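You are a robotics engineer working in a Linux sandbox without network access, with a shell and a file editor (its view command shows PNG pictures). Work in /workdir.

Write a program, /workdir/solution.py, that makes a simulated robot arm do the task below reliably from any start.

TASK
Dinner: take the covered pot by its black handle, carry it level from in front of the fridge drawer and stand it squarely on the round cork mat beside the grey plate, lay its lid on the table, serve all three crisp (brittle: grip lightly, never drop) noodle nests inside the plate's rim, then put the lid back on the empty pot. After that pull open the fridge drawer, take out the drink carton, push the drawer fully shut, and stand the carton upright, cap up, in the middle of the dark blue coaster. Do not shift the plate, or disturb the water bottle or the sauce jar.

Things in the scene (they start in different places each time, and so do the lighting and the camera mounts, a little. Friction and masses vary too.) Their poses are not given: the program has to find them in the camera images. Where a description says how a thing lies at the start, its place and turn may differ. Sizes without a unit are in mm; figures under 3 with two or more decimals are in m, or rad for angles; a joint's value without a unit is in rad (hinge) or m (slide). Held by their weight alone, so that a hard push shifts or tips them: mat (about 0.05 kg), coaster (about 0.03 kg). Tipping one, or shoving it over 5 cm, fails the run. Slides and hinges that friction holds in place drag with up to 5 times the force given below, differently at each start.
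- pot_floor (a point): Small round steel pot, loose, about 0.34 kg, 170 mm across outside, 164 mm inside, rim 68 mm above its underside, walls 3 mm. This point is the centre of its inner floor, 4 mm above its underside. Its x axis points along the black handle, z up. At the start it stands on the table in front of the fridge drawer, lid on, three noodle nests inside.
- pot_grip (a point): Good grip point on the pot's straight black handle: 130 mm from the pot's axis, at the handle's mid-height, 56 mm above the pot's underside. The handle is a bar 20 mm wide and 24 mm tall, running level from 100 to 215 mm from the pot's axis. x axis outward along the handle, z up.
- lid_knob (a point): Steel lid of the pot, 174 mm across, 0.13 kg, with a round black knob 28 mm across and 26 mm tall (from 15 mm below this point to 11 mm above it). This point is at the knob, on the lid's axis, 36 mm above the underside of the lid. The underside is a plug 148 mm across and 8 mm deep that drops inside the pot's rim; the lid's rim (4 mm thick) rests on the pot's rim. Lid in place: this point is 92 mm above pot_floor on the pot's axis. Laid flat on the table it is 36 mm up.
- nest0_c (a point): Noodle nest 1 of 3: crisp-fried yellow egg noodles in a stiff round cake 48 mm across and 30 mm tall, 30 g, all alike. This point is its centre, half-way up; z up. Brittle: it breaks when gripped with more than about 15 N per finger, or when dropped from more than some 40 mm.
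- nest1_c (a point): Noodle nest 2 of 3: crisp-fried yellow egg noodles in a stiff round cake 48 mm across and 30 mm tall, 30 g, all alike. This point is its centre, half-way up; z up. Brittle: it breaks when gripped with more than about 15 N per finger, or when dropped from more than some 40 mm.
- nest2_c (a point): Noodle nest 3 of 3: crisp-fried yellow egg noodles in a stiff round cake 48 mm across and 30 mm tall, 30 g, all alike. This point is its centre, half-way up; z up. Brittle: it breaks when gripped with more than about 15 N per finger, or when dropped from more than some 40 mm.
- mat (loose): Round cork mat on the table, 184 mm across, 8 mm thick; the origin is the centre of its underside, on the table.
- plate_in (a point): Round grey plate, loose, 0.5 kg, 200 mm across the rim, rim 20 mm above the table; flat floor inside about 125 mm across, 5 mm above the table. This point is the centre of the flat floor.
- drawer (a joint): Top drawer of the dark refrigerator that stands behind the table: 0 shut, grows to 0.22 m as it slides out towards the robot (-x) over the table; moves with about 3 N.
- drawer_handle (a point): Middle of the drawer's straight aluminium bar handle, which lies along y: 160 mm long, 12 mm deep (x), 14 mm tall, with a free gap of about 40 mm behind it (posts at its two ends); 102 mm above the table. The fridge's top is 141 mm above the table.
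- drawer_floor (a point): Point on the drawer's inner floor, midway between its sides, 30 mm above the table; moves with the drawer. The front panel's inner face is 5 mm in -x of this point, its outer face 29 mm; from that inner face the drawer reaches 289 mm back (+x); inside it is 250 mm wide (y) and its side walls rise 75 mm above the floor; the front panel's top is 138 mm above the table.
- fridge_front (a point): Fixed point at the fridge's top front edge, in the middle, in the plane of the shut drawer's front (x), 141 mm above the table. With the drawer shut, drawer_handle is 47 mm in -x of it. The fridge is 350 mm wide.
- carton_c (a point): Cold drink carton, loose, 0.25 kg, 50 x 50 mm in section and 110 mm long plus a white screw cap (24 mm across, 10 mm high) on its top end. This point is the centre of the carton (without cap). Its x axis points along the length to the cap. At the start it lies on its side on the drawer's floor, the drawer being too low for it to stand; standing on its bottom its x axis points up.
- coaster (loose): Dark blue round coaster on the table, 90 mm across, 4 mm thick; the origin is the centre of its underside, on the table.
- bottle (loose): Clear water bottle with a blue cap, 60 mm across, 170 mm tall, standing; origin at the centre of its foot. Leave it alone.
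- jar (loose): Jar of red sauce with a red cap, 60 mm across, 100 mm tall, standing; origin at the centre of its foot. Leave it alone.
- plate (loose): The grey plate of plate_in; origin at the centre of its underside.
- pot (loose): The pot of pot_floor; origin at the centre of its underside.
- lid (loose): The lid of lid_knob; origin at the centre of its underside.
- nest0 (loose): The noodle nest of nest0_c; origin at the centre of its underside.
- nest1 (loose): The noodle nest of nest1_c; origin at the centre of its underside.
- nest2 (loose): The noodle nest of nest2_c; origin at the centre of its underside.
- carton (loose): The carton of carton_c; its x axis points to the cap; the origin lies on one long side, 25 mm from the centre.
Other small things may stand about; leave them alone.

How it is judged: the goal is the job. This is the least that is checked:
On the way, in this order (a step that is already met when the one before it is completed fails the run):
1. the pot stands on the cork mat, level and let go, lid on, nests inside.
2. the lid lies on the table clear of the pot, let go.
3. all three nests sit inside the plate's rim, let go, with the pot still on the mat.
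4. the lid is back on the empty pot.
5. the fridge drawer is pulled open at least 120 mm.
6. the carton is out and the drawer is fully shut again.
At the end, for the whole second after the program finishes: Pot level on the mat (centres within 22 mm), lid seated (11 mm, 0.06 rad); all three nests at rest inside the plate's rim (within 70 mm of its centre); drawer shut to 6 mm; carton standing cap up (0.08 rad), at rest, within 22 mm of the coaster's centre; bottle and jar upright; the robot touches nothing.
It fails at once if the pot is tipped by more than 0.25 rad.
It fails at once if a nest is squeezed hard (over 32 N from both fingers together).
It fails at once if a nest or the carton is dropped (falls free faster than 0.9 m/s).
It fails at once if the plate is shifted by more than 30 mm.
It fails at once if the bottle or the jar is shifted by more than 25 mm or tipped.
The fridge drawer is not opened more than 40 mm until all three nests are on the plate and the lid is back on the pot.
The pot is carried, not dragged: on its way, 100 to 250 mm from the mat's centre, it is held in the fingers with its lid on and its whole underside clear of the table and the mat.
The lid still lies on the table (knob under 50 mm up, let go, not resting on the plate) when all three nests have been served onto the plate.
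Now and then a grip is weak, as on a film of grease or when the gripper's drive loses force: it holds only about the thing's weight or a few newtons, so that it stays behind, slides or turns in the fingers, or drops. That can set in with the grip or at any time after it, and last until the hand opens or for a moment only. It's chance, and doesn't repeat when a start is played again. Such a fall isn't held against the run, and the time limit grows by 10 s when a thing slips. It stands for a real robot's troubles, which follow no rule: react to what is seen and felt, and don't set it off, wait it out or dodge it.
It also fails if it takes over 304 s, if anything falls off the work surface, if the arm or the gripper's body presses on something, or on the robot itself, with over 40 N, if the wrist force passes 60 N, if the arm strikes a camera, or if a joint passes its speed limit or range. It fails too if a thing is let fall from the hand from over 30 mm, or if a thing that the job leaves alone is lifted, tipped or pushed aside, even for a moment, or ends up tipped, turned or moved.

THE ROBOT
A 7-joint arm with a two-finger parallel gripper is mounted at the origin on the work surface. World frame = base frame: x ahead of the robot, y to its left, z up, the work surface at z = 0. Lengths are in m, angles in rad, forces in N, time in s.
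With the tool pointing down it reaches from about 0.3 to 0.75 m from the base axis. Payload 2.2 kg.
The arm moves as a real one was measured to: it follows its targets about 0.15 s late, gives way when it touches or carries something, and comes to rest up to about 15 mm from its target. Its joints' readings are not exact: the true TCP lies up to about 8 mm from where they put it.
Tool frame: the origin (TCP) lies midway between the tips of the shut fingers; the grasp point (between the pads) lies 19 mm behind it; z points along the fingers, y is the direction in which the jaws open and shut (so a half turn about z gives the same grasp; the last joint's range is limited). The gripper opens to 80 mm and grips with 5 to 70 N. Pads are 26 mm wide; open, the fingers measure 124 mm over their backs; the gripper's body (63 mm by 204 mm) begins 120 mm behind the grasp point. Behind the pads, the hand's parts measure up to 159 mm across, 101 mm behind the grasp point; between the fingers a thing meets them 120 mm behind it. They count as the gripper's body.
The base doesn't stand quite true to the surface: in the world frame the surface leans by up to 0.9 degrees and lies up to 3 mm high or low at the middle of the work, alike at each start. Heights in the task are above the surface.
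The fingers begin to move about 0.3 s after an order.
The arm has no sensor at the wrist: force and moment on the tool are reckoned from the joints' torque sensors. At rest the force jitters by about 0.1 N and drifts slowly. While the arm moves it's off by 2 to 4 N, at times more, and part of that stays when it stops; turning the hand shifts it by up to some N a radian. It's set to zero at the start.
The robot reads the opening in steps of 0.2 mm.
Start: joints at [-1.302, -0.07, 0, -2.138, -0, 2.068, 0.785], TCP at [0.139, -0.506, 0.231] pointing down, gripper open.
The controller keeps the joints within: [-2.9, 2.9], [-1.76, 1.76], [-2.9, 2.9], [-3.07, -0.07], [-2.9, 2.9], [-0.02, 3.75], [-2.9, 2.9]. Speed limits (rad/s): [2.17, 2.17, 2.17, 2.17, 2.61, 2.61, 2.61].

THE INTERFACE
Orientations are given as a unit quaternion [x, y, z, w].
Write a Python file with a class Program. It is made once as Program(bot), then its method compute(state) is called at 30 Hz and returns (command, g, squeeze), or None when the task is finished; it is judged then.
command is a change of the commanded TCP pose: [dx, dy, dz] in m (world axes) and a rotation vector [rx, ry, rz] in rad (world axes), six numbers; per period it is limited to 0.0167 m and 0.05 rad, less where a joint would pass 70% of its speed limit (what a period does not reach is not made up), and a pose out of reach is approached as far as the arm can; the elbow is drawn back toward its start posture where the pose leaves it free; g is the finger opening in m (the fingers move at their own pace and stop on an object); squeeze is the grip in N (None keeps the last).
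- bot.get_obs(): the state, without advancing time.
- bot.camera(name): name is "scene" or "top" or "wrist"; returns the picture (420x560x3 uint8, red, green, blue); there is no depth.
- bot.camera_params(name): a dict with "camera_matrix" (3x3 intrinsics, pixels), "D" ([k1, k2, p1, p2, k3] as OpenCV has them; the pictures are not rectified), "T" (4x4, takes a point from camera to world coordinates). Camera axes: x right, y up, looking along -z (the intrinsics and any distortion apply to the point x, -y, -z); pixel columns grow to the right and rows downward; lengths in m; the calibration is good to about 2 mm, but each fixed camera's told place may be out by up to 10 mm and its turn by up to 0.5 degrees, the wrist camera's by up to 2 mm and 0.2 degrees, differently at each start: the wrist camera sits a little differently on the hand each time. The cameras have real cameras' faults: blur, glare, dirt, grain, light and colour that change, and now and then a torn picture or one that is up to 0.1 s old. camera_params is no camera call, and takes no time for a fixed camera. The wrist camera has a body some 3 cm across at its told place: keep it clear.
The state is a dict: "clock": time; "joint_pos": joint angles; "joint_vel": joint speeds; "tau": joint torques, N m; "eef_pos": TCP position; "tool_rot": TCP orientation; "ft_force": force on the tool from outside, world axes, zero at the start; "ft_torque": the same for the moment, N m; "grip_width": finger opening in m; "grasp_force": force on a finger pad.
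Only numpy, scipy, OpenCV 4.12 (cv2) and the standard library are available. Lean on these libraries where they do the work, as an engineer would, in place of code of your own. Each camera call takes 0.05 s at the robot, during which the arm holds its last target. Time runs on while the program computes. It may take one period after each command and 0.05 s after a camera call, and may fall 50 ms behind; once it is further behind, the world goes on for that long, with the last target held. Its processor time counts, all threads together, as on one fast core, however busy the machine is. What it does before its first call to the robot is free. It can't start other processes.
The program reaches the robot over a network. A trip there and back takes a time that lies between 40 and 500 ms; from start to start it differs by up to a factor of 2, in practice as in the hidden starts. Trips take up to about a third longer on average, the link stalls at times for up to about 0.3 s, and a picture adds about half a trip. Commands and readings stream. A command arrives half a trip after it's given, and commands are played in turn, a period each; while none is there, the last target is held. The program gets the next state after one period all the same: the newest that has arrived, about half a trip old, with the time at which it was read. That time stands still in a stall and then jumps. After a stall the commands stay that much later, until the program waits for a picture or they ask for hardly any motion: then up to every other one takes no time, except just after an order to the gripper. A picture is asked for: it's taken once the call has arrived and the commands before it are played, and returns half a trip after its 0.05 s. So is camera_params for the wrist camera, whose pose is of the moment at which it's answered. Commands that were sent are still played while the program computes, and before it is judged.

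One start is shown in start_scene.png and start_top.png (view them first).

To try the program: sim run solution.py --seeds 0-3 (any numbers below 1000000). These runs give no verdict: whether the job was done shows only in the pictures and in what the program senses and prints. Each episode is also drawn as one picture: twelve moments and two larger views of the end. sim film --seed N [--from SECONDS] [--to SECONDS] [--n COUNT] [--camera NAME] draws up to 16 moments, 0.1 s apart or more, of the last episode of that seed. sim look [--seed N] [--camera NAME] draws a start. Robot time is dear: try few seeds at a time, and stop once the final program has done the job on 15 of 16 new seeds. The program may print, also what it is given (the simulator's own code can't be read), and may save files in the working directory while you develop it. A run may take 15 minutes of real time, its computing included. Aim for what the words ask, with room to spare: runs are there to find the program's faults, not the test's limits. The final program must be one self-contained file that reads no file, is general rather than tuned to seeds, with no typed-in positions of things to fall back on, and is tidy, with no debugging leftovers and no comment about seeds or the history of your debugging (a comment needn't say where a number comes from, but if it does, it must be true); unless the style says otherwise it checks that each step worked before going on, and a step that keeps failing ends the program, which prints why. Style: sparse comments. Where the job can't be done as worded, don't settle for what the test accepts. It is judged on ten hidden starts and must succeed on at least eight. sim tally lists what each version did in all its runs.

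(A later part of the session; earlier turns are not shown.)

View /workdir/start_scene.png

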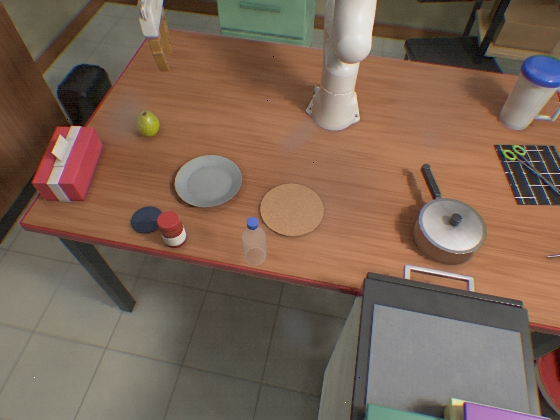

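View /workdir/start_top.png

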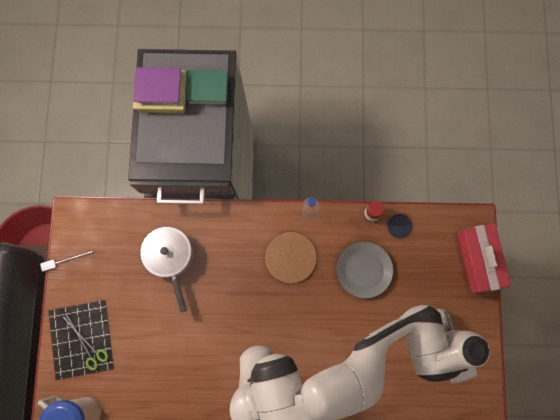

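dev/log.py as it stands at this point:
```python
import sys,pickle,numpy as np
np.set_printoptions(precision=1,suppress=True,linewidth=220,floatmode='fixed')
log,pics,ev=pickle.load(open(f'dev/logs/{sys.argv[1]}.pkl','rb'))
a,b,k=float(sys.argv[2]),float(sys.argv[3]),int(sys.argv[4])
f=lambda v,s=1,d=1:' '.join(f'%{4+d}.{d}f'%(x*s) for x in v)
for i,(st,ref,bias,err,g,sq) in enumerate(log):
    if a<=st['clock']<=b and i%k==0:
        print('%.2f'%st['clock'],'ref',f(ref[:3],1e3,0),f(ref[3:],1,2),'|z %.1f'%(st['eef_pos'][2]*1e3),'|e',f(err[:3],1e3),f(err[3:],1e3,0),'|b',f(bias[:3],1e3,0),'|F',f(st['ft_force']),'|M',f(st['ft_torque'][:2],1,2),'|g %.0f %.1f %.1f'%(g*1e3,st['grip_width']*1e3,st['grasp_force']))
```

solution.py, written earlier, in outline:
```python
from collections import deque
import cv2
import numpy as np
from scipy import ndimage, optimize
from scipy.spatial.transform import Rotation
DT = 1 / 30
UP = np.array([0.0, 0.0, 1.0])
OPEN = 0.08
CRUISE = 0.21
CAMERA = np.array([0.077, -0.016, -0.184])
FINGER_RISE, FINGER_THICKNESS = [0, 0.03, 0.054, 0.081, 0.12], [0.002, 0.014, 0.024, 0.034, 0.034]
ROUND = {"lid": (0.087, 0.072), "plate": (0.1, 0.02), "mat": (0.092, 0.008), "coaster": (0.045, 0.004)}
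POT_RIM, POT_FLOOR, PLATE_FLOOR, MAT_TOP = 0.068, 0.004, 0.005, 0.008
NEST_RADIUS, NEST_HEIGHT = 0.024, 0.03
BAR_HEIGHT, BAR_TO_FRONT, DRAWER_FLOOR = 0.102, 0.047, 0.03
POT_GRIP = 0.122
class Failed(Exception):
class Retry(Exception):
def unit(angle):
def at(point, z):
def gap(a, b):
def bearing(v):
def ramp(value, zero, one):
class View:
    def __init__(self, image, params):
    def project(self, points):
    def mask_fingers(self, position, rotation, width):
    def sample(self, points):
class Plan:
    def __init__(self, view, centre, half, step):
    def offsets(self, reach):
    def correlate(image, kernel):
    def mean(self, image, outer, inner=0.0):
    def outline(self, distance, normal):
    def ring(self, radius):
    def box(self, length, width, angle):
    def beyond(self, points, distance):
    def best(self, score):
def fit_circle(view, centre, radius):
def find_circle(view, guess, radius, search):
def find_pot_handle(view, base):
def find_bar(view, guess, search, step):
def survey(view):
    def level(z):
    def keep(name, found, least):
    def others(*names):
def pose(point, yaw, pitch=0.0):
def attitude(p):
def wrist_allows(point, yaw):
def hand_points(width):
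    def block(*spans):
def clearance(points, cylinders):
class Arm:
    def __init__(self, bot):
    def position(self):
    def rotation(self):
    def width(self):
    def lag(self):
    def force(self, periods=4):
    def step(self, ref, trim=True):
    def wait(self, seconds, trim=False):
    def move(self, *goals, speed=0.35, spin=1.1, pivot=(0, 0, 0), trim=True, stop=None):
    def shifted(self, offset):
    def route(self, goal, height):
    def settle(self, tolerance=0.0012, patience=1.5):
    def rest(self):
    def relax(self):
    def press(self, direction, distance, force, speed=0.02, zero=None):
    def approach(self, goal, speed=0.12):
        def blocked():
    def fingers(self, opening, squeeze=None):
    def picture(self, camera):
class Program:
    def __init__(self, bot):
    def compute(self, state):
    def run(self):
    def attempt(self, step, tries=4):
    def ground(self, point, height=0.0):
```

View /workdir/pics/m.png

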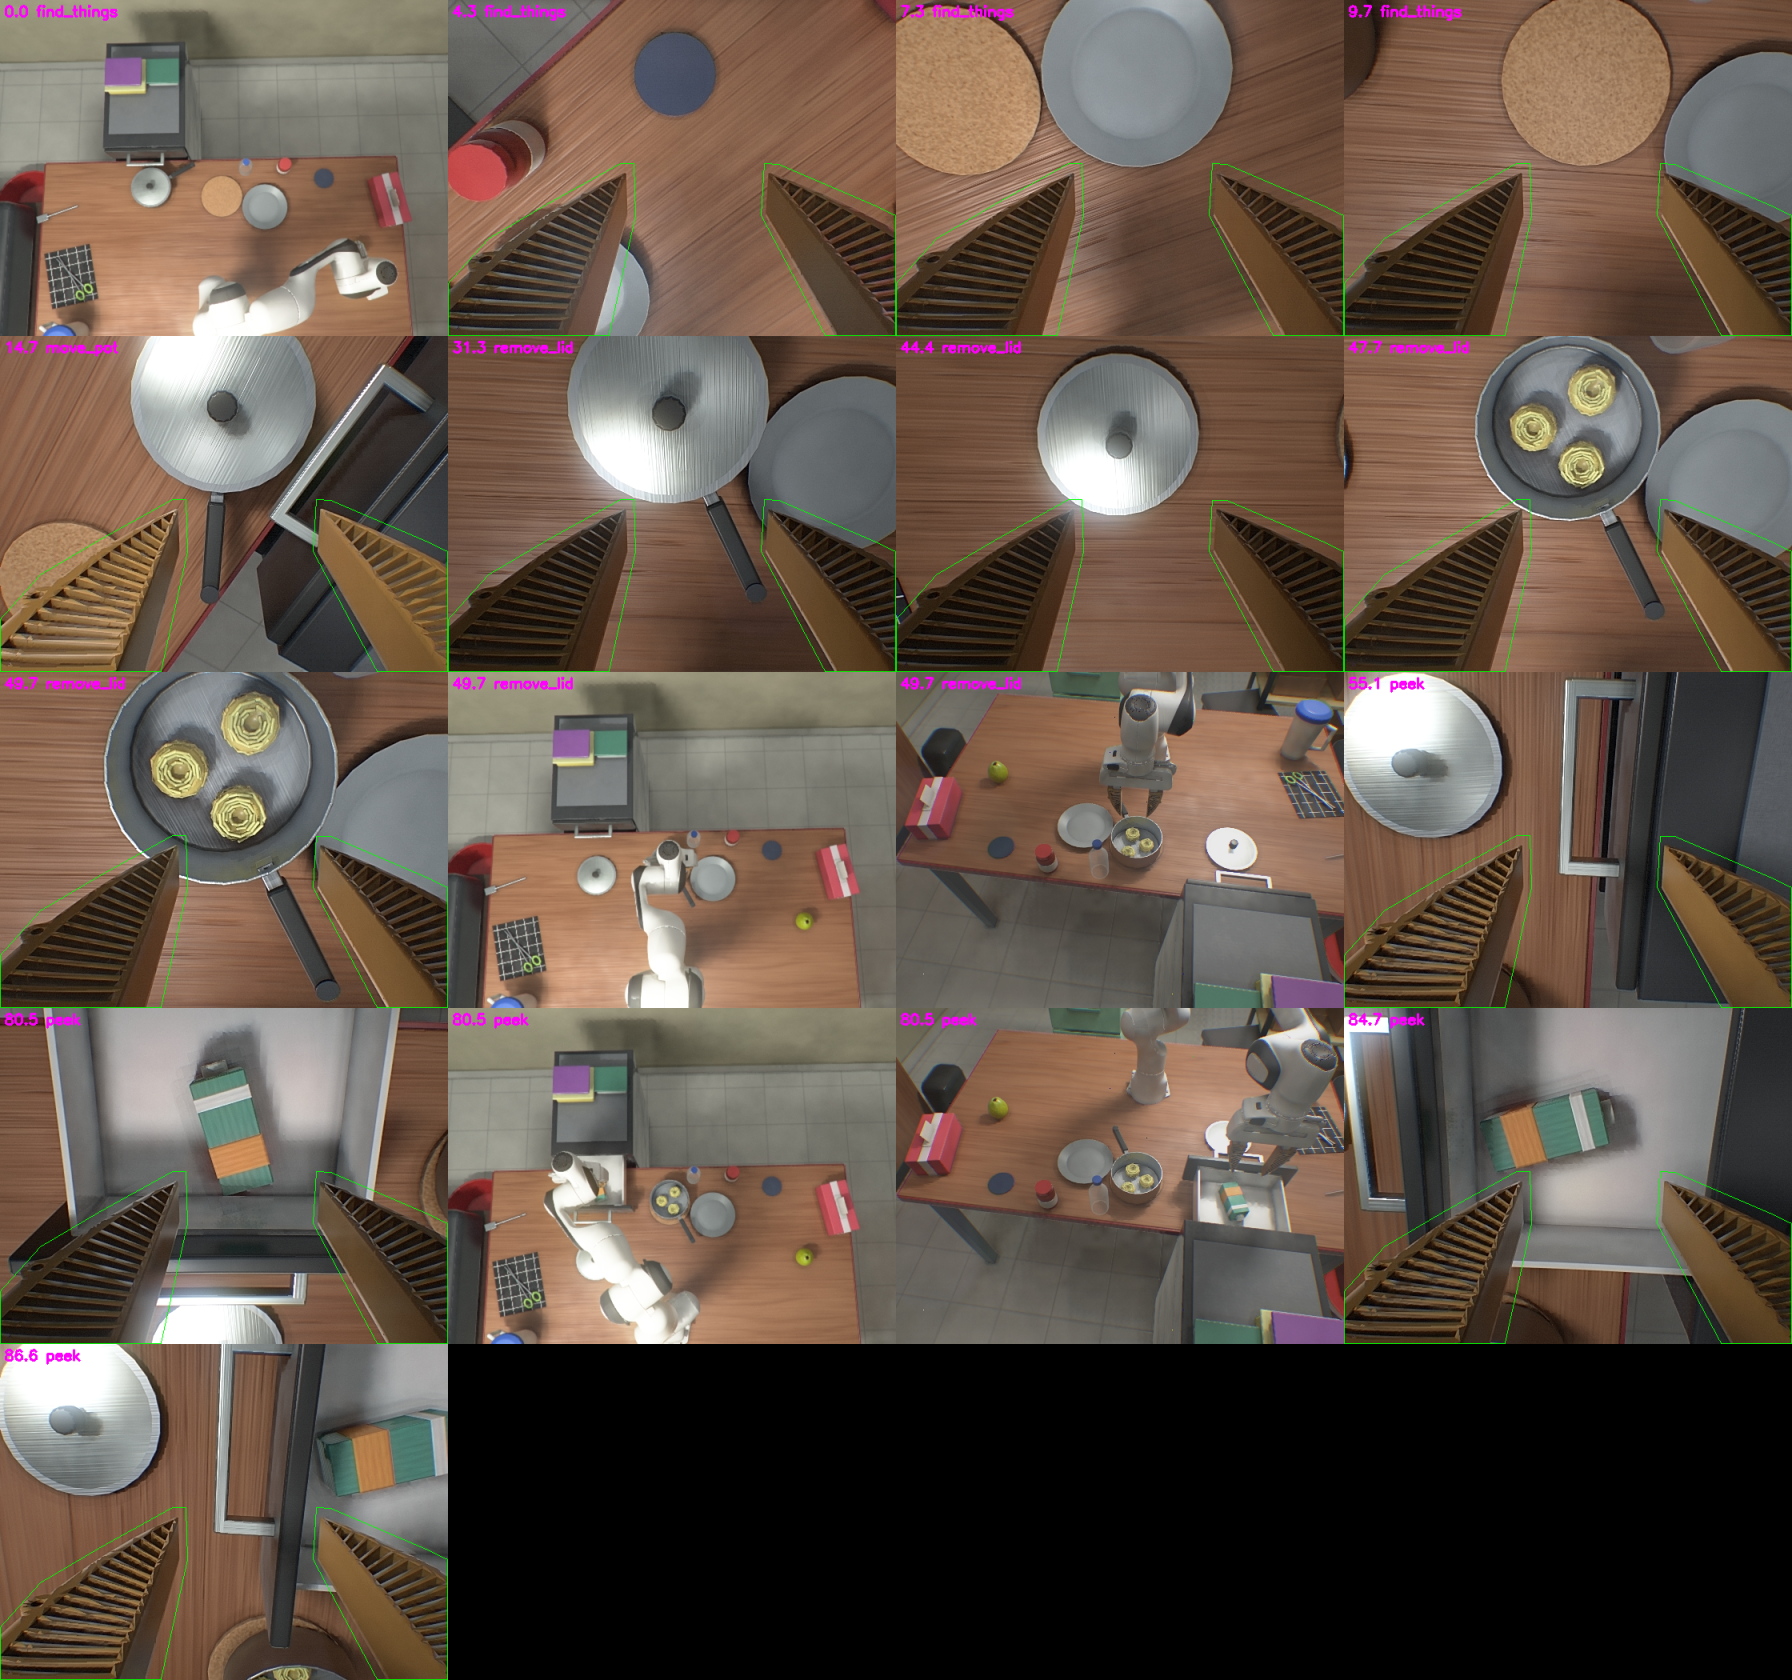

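```bash
cd /workdir; cat > dev/t5.py <<'E'
import sys,pickle; sys.path.insert(0,'.')
from solution import *
np.set_printoptions(precision=2,suppress=True,linewidth=200)
log,pics,ev=pickle.load(open('dev/logs/9569.pkl','rb'))
out=[]
for cam,t,im,valid,p,step in pics:
    if cam=='wrist' and 80<t<85:
        v=View(im,p); P=Plan(v,(.51,.33,.084),.12,.002)
        s=[(P.best(P.box(.11,.05,a)),a) for a in np.arange(0,np.pi,.03)]
        (c,sc),a=max(s,key=lambda x:x[0][1]); print(c*1e3,sc,a)
        u,w=np.meshgrid(np.arange(-.08,.08,.0002),np.arange(-.05,.05,.0002))
        o=v.sample(c+u[...,None]*unit(a)+w[...,None]*unit(a+np.pi/2))[0][...,::-1].copy(); o[:20,::50]=255; out.append(o)
cv2.imwrite('pics/m.png',np.hstack(out))
DH=[(0,.333,0),(0,0,-np.pi/2),(0,.316,np.pi/2),(.0825,0,np.pi/2),(-.0825,.384,-np.pi/2),(0,0,np.pi/2),(.088,0,np.pi/2),(0,.3123,0)]
def fk(q):
    T=np.eye(4)
    for (a,d,al),t in zip(DH,np.r_[q,-np.pi/4]):
        c,s,ca,sa=np.cos(t),np.sin(t),np.cos(al),np.sin(al)
        T=T@np.array([[c,-s,0,a],[s*ca,c*ca,-sa,-sa*d],[s*sa,c*sa,ca,ca*d],[0,0,0,1]])
    return T
def ik(p):
    q0=np.array([0,-.07,0,-2.138,0,2.068,.785-p[3]])
    def f(q):
        T=fk(q); return np.r_[T[:3,3]-p[:3],(Rotation.from_matrix(T[:3,:3])*attitude(p).inv()).as_rotvec(),.01*q[2]]
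    return optimize.least_squares(f,q0).x
for r in (.52,.58,.65,.75):
    for y in (-1.6,-1,-.5,0,.5,1,1.6,2.2):
        print(r,y,ik(pose((r,0,.05),y,.785)),ik(pose((r,0,.22),y,.785)))
for r in (.4,.44,.5): print(r,ik(pose((r,0,.02),0,-.785)),ik(pose((r,0,.2),0,-.785)))
E
python3 dev/t5.py; python3 dev/log.py 9569 66 79 9
```

View /workdir/pics/m.png

```text
[530. 318.  84.] 0.6044173240661621 0.27
[530. 314.  84.] 0.5849744081497192 0.27
0.52 -1.6 [ 0.35  0.44 -0.   -2.07 -0.81  2.    3.28] [ 0.38  0.16 -0.   -2.02 -0.72  1.74  3.06]
0.52 -1 [ 0.29  0.22 -0.   -2.45 -1.35  2.37  3.25] [ 0.33 -0.18  0.   -2.47 -1.02  2.2   2.79]
0.52 -0.5 [ 0.47  0.42  0.   -2.66  1.02  3.9   0.72] [ 0.08 -0.38 -0.   -2.71 -1.31  2.73  2.52]
0.52 0 [-0.    0.37  0.   -2.87  0.    4.02  0.79] [-0.   -0.38  0.   -2.95 -0.    3.36  0.79]
0.52 0.5 [-0.47  0.42 -0.   -2.66 -1.02  3.9   0.85] [-0.08 -0.38 -0.   -2.71  1.31  2.73 -0.94]
0.52 1 [-0.29  0.22 -0.   -2.45  1.35  2.37 -1.68] [-0.33 -0.18 -0.   -2.47  1.02  2.2  -1.22]
0.52 1.6 [-0.35  0.44 -0.   -2.07  0.81  2.   -1.71] [-0.38  0.16  0.   -2.02  0.72  1.74 -1.48]
0.52 2.2 [-0.26  0.69 -0.   -1.61  0.46  1.64 -1.87] [-0.28  0.48 -0.   -1.52  0.46  1.35 -1.75]
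0.58 -1.6 [ 0.32  0.58 -0.   -1.85 -0.8   1.95  3.2 ] [ 0.35  0.32  0.   -1.8  -0.73  1.72  3.  ]
0.58 -1 [ 0.26  0.34  0.   -2.27 -1.32  2.37  3.16] [ 0.29 -0.02  0.   -2.29 -1.02  2.22  2.75]
0.58 -0.5 [ 0.42  0.49 -0.   -2.46  1.1   3.83  0.55] [ 0.07 -0.19 -0.   -2.53 -1.33  2.74  2.52]
0.58 0 [ 0.    0.41 -0.   -2.7   0.    3.89  0.79] [-0.   -0.19 -0.   -2.77 -0.    3.36  0.79]
0.58 0.5 [ 2.9  -2.82 -0.   -2.21  0.52  5.   -2.77] [-0.07 -0.19  0.   -2.53  1.33  2.74 -0.95]
0.58 1 [-0.26  0.34 -0.   -2.27  1.32  2.37 -1.59] [-0.29 -0.02 -0.   -2.29  1.02  2.22 -1.18]
0.58 1.6 [-0.32  0.58  0.   -1.85  0.8   1.95 -1.63] [-0.35  0.32  0.   -1.8   0.73  1.72 -1.42]
0.58 2.2 [-0.25  0.89 -0.   -1.28  0.47  1.51 -1.8 ] [-0.26  0.71  0.   -1.15  0.49  1.24 -1.67]
0.65 -1.6 [ 0.3   0.75  0.   -1.55 -0.78  1.88  3.09] [ 0.32  0.52 -0.   -1.5  -0.73  1.66  2.91]
0.65 -1 [ 0.23  0.48 -0.   -2.05 -1.26  2.37  3.04] [ 0.26  0.17  0.   -2.06 -1.01  2.22  2.69]
0.65 -0.5 [ 0.38  0.6  -0.   -2.18  1.26  3.75  0.29] [ 0.06  0.    0.   -2.32 -1.28  2.74  2.47]
0.65 0 [ 0.    0.49  0.   -2.48  0.    3.76  0.79] [-0.   -0.    0.   -2.54 -0.    3.33  0.79]
0.65 0.5 [-0.38  0.6  -0.   -2.18 -1.26  3.75  1.28] [-0.06  0.    0.   -2.32  1.28  2.74 -0.89]
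0.65 1 [-0.23  0.48  0.   -2.05  1.26  2.37 -1.47] [-0.26  0.17  0.   -2.06  1.01  2.22 -1.12]
0.65 1.6 [-0.3   0.75 -0.   -1.55  0.78  1.88 -1.52] [-0.32  0.52 -0.   -1.5   0.73  1.66 -1.34]
0.65 2.2 [-0.27  1.34  0.09 -0.46  0.43  1.21 -1.6 ] [-0.32  1.12  0.24 -0.46  0.37  1.02 -1.46]
0.75 -1.6 [ 0.28  1.15 -0.   -0.85 -0.74  1.67  2.87] [ 0.29  1.    0.   -0.71 -0.74  1.45  2.69]
0.75 -1 [ 0.2   0.71  0.   -1.67 -1.14  2.33  2.84] [ 0.22  0.44  0.   -1.68 -0.95  2.18  2.56]
0.75 -0.5 [ 0.93  0.91 -0.78 -2.    0.74  3.24  1.07] [ 0.06  0.27 -0.   -1.99 -1.14  2.72  2.31]
0.75 0 [-0.    0.63 -0.   -2.14  0.    3.56  0.79] [-0.    0.25 -0.   -2.2  -0.    3.23  0.79]
0.75 0.5 [-0.93  0.91  0.78 -2.   -0.74  3.24  0.5 ] [-0.06  0.27  0.   -1.99  1.14  2.72 -0.74]
0.75 1 [-0.2   0.71 -0.   -1.67  1.14  2.33 -1.26] [-0.22  0.44 -0.   -1.68  0.95  2.18 -0.99]
0.75 1.6 [-0.28  1.15  0.   -0.85  0.74  1.67 -1.3 ] [-0.29  1.    0.   -0.71  0.74  1.45 -1.11]
0.75 2.2 [-0.33  1.36  0.44 -0.47  0.13  1.27 -1.51] [-0.37  1.17  0.53 -0.47  0.14  1.1  -1.39]
0.4 [-0.    0.61  0.   -1.83 -0.    1.66  0.79] [-0.    0.34  0.   -1.75 -0.    1.31  0.79]
0.44 [-0.    0.71 -0.   -1.65 -0.    1.58  0.79] [-0.    0.47 -0.   -1.55  0.    1.24  0.79]
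0.5 [ 0.    0.91  0.   -1.29 -0.    1.42  0.79] [-0.    0.7   0.   -1.17 -0.    1.09  0.79]
66.09 ref  258  329  160   1.57   0.00 |z 162.0 |e   0.1  -4.0  -2.0  -24   22   12 |b   -1   -0   -0 |F  -3.3   7.1   0.4 |M   0.06   0.19 |g 52 52.0 0.0
66.39 ref  338  329  160   1.57   0.00 |z 163.8 |e  10.6   1.3  -3.8  -29   16   23 |b   -1   -1   -1 |F  -5.3   7.0   0.9 |M   0.07   0.25 |g 52 52.0 0.0
66.69 ref  441  329  160   1.57   0.00 |z 164.9 |e  10.9   3.1  -4.9  -27   23   23 |b   -1   -0   -1 |F  -3.8   7.0  -0.6 |M  -0.05   0.20 |g 52 52.0 0.0
66.99 ref  532  329  160   1.57   0.00 |z 163.6 |e   7.0   8.8  -3.6    1   42   14 |b   -1    0   -2 |F  -3.0   7.6  -0.1 |M   0.04   0.13 |g 52 52.0 0.0
67.29 ref  583  329  160   1.57   0.00 |z 160.5 |e   4.6   8.7  -0.5   15   35   10 |b   -1    2   -2 |F  -3.5   6.8   0.9 |M   0.16   0.08 |g 52 52.0 0.0
67.59 ref  593  329  158   1.57   0.00 |z 157.9 |e   0.3   5.7   2.1   24   19    6 |b   -1    5   -1 |F  -3.9   7.3  -0.7 |M   0.09   0.10 |g 52 52.0 0.0
67.89 ref  593  329  152   1.57   0.00 |z 153.5 |e  -0.7   0.2  -1.2   17   -2    1 |b   -1    7   -1 |F  -3.3   8.0   0.8 |M   0.24   0.09 |g 30 52.0 0.0
68.19 ref  593  329  152   1.57   0.00 |z 150.8 |e  -0.9  -1.0   1.1   10   -9   -0 |b   -1    7   -1 |F  -1.7   8.3  -0.0 |M   0.13   0.03 |g 30 49.3 0.0
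68.49 ref  593  329  152   1.57   0.00 |z 150.8 |e  -0.3  -2.5   1.1    4  -12   -1 |b   -1    6   -0 |F  -2.2   7.9  -0.1 |M   0.11   0.04 |g 30 30.2 0.0
68.79 ref  593  329  152   1.57   0.00 |z 150.6 |e  -0.2  -2.6   1.3    0  -15    0 |b   -1    4    0 |F  -2.7   7.6  -0.1 |M   0.09   0.05 |g 30 30.1 0.0
69.09 ref  593  329  152   1.57   0.00 |z 150.4 |e  -0.3  -2.3   1.5   -3  -16    2 |b   -1    2    2 |F  -3.0   7.0   0.6 |M   0.12   0.05 |g 30 29.9 0.0
69.39 ref  593  329  152   1.57   0.00 |z 150.5 |e  -0.3  -2.1   1.4   -4  -17    1 |b   -1    0    3 |F  -3.6   6.4   1.3 |M   0.17   0.03 |g 30 29.9 0.0
69.69 ref  593  329  152   1.57   0.00 |z 152.1 |e   1.1   0.2  -0.2    1  -13   -4 |b   -1   -0    3 |F  -3.3   6.8   0.6 |M   0.12   0.07 |g 30 29.9 0.0
69.99 ref  593  329  152   1.57   0.00 |z 152.1 |e   1.2   0.6  -0.2    0   -2  -10 |b    0   -0    3 |F  -3.7   7.3   0.3 |M   0.10   0.10 |g 30 29.9 0.0
70.29 ref  593  329  147   1.57   0.00 |z 152.1 |e   0.5   0.6  -0.2   -1    1  -11 |b    1    0    3 |F  -3.3   7.0   0.5 |M   0.11   0.09 |g 30 29.9 0.0
70.59 ref  593  329  118   1.57   0.00 |z 144.3 |e   2.9   1.7  -5.0   -1   -0   -5 |b    1    1    3 |F  -2.7   8.0   0.3 |M   0.09   0.08 |g 30 29.9 0.0
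70.89 ref  593  329   94   1.57   0.00 |z 113.7 |e   5.5   3.0  -6.1   -0   -1   -1 |b    4    2    3 |F  -3.5   7.8  -0.9 |M   0.05   0.12 |g 30 29.9 0.0
71.19 ref  593  329   92   1.57   0.00 |z 94.6 |e   2.3   1.6  -2.5   -1    3   -1 |b    7    3    3 |F  -3.2   7.0  -0.2 |M   0.11   0.08 |g 30 29.9 0.0
71.49 ref  593  329   92   1.57   0.00 |z 95.6 |e   1.2   0.6  -3.7   -4    6   -1 |b    8    4   -0 |F  -3.5   6.8  -0.7 |M   0.01   0.13 |g 30 29.9 0.0
71.79 ref  593  329   92   1.57   0.00 |z 92.9 |e   0.8   0.5  -0.9   -3    3   -1 |b    8    4   -2 |F  -1.8   7.4  -0.0 |M   0.07   0.06 |g 30 29.9 0.0
72.09 ref  593  329   92   1.57   0.00 |z 91.3 |e  -0.5  -0.1   0.6   -3    3   -1 |b    8    4   -2 |F  -2.4   7.8   0.2 |M   0.12   0.07 |g 0 29.9 0.0
72.39 ref  593  329   92   1.57   0.00 |z 91.5 |e  -0.7  -0.2   0.5   -3    4   -1 |b    8    4   -2 |F  -5.6   7.3   2.2 |M   0.11   1.03 |g 0 11.8 2.4
72.69 ref  593  329   92   1.57   0.00 |z 91.4 |e  -0.6  -0.3   0.5   -3    3    1 |b    8    4   -2 |F  -6.4   5.3   4.0 |M  -0.42   1.20 |g 0 8.5 40.0
72.99 ref  584  329   92   1.57   0.00 |z 91.4 |e  -2.4  -0.4   0.5   -2    4    2 |b    8    4   -2 |F  -6.0   4.5   4.5 |M  -0.59   1.08 |g 0 8.5 40.0
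73.29 ref  561  329   92   1.57   0.00 |z 91.2 |e -14.9  -0.3   0.8    3    8    2 |b    7    4   -2 |F   2.0   4.8   4.3 |M  -0.53  -1.31 |g 0 8.5 40.0
73.59 ref  524  329   92   1.57   0.00 |z 91.1 |e -34.6  -0.7   0.8   -1   29    3 |b    7    4   -1 |F   8.9   5.6   1.7 |M  -0.90  -3.12 |g 0 8.5 40.0
73.89 ref  480  329   92   1.57   0.00 |z 90.9 |e -34.6  -0.8   1.1    2   12    1 |b    6    4   -1 |F   8.6   4.0   2.1 |M  -1.08  -3.15 |g 0 8.5 40.0
74.19 ref  438  329   92   1.57   0.00 |z 90.6 |e -32.7  -0.8   1.3    4    1    1 |b    6    4   -1 |F   6.9   3.2   2.0 |M  -1.07  -3.13 |g 0 8.5 40.0
74.49 ref  405  329   92   1.57   0.00 |z 90.4 |e -29.2  -0.8   1.5    3   -3    0 |b    6    3   -0 |F   6.8   4.7  -0.2 |M  -0.93  -3.01 |g 0 8.5 40.0
74.79 ref  388  329   92   1.57   0.00 |z 90.3 |e -25.9  -0.9   1.6    1   -2    0 |b    5    3    1 |F   6.8   5.8  -0.1 |M  -0.41  -2.89 |g 0 8.5 40.0
75.09 ref  383  329   92   1.57   0.00 |z 90.3 |e -22.9  -0.9   1.6   -0    1    0 |b    1    3    2 |F   6.8   7.4  -1.6 |M  -0.03  -2.80 |g 0 8.5 40.0
75.39 ref  383  329   92   1.57   0.00 |z 90.3 |e -15.7  -0.9   1.6   -0    2    0 |b  -15    2    3 |F   8.2   7.5  -2.0 |M   0.00  -3.04 |g 0 8.5 40.0
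75.69 ref  383  329   92   1.57   0.00 |z 90.3 |e   0.9  -0.9   1.6    2    0   -1 |b  -21    2    4 |F   6.8   8.1  -4.2 |M   0.35  -2.81 |g 30 8.5 40.0
75.99 ref  383  329   92   1.57   0.00 |z 90.3 |e   5.0  -0.9   1.6    0    2   -1 |b  -21    2    4 |F   6.6   9.6  -4.6 |M   0.54  -2.66 |g 30 8.5 40.0
76.29 ref  383  329   92   1.57   0.00 |z 90.9 |e  13.5  -0.8   1.0    3    1   -8 |b  -20    2    4 |F  -0.5   8.6  -4.2 |M   0.30  -0.99 |g 30 29.1 2.2
76.59 ref  383  329  131   1.57   0.00 |z 92.8 |e  12.1  -1.0   3.1    0    4   -6 |b   -8    1    4 |F  -3.2   7.9  -1.7 |M   0.04   0.17 |g 30 30.1 0.0
76.89 ref  383  329  200   1.57   0.00 |z 148.7 |e  -2.6  -4.5   8.3   -8   18    7 |b   -7    1    4 |F  -3.4   7.8   0.1 |M   0.12   0.08 |g 30 30.1 0.0
77.19 ref  384  329  210   1.57   0.00 |z 214.4 |e   1.0  -0.0  -5.6   -6   21    9 |b   -7   -0    4 |F  -3.2   7.8   1.6 |M   0.05   0.16 |g 80 30.1 0.0
77.49 ref  389  328  210   1.51   0.00 |z 212.6 |e   4.0   3.8  -2.9    2    9    0 |b   -5    2    1 |F  -3.5   8.1   0.7 |M   0.16   0.13 |g 80 35.5 0.0
77.79 ref  403  326  210   1.34   0.00 |z 210.1 |e   4.1   2.4  -0.4   -1    2  -34 |b   -5    3    1 |F  -3.9   7.2  -1.7 |M  -0.05   0.18 |g 80 64.8 0.0
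78.09 ref  426  324  210   1.08   0.00 |z 210.2 |e   4.7   1.0  -0.4   -3    4  -55 |b   -5    3    1 |F  -3.0   7.2  -1.0 |M   0.02   0.16 |g 80 80.0 0.0
78.39 ref  454  320  210   0.75   0.00 |z 210.5 |e   5.5   1.4  -0.7   -4    5  -70 |b   -5    3    1 |F  -2.2   7.3   0.1 |M   0.10   0.11 |g 80 80.0 0.0
78.69 ref  482  317  210   0.44   0.00 |z 210.4 |e   5.8   1.8  -0.5   -2    6  -74 |b   -5    3    1 |F  -0.2   7.9  -0.9 |M   0.10   0.14 |g 80 80.0 0.0
78.99 ref  504  315  210   0.19   0.00 |z 210.2 |e   5.4   2.3  -0.2    2    6  -66 |b   -5    3    1 |F   2.6   6.9  -0.3 |M   0.14   0.02 |g 80 80.0 0.0
[ WARN:0@7.962] global loadsave.cpp:1063 imwrite_ Unsupported depth image for selected encoder is fallbacked to CV_8U.
```

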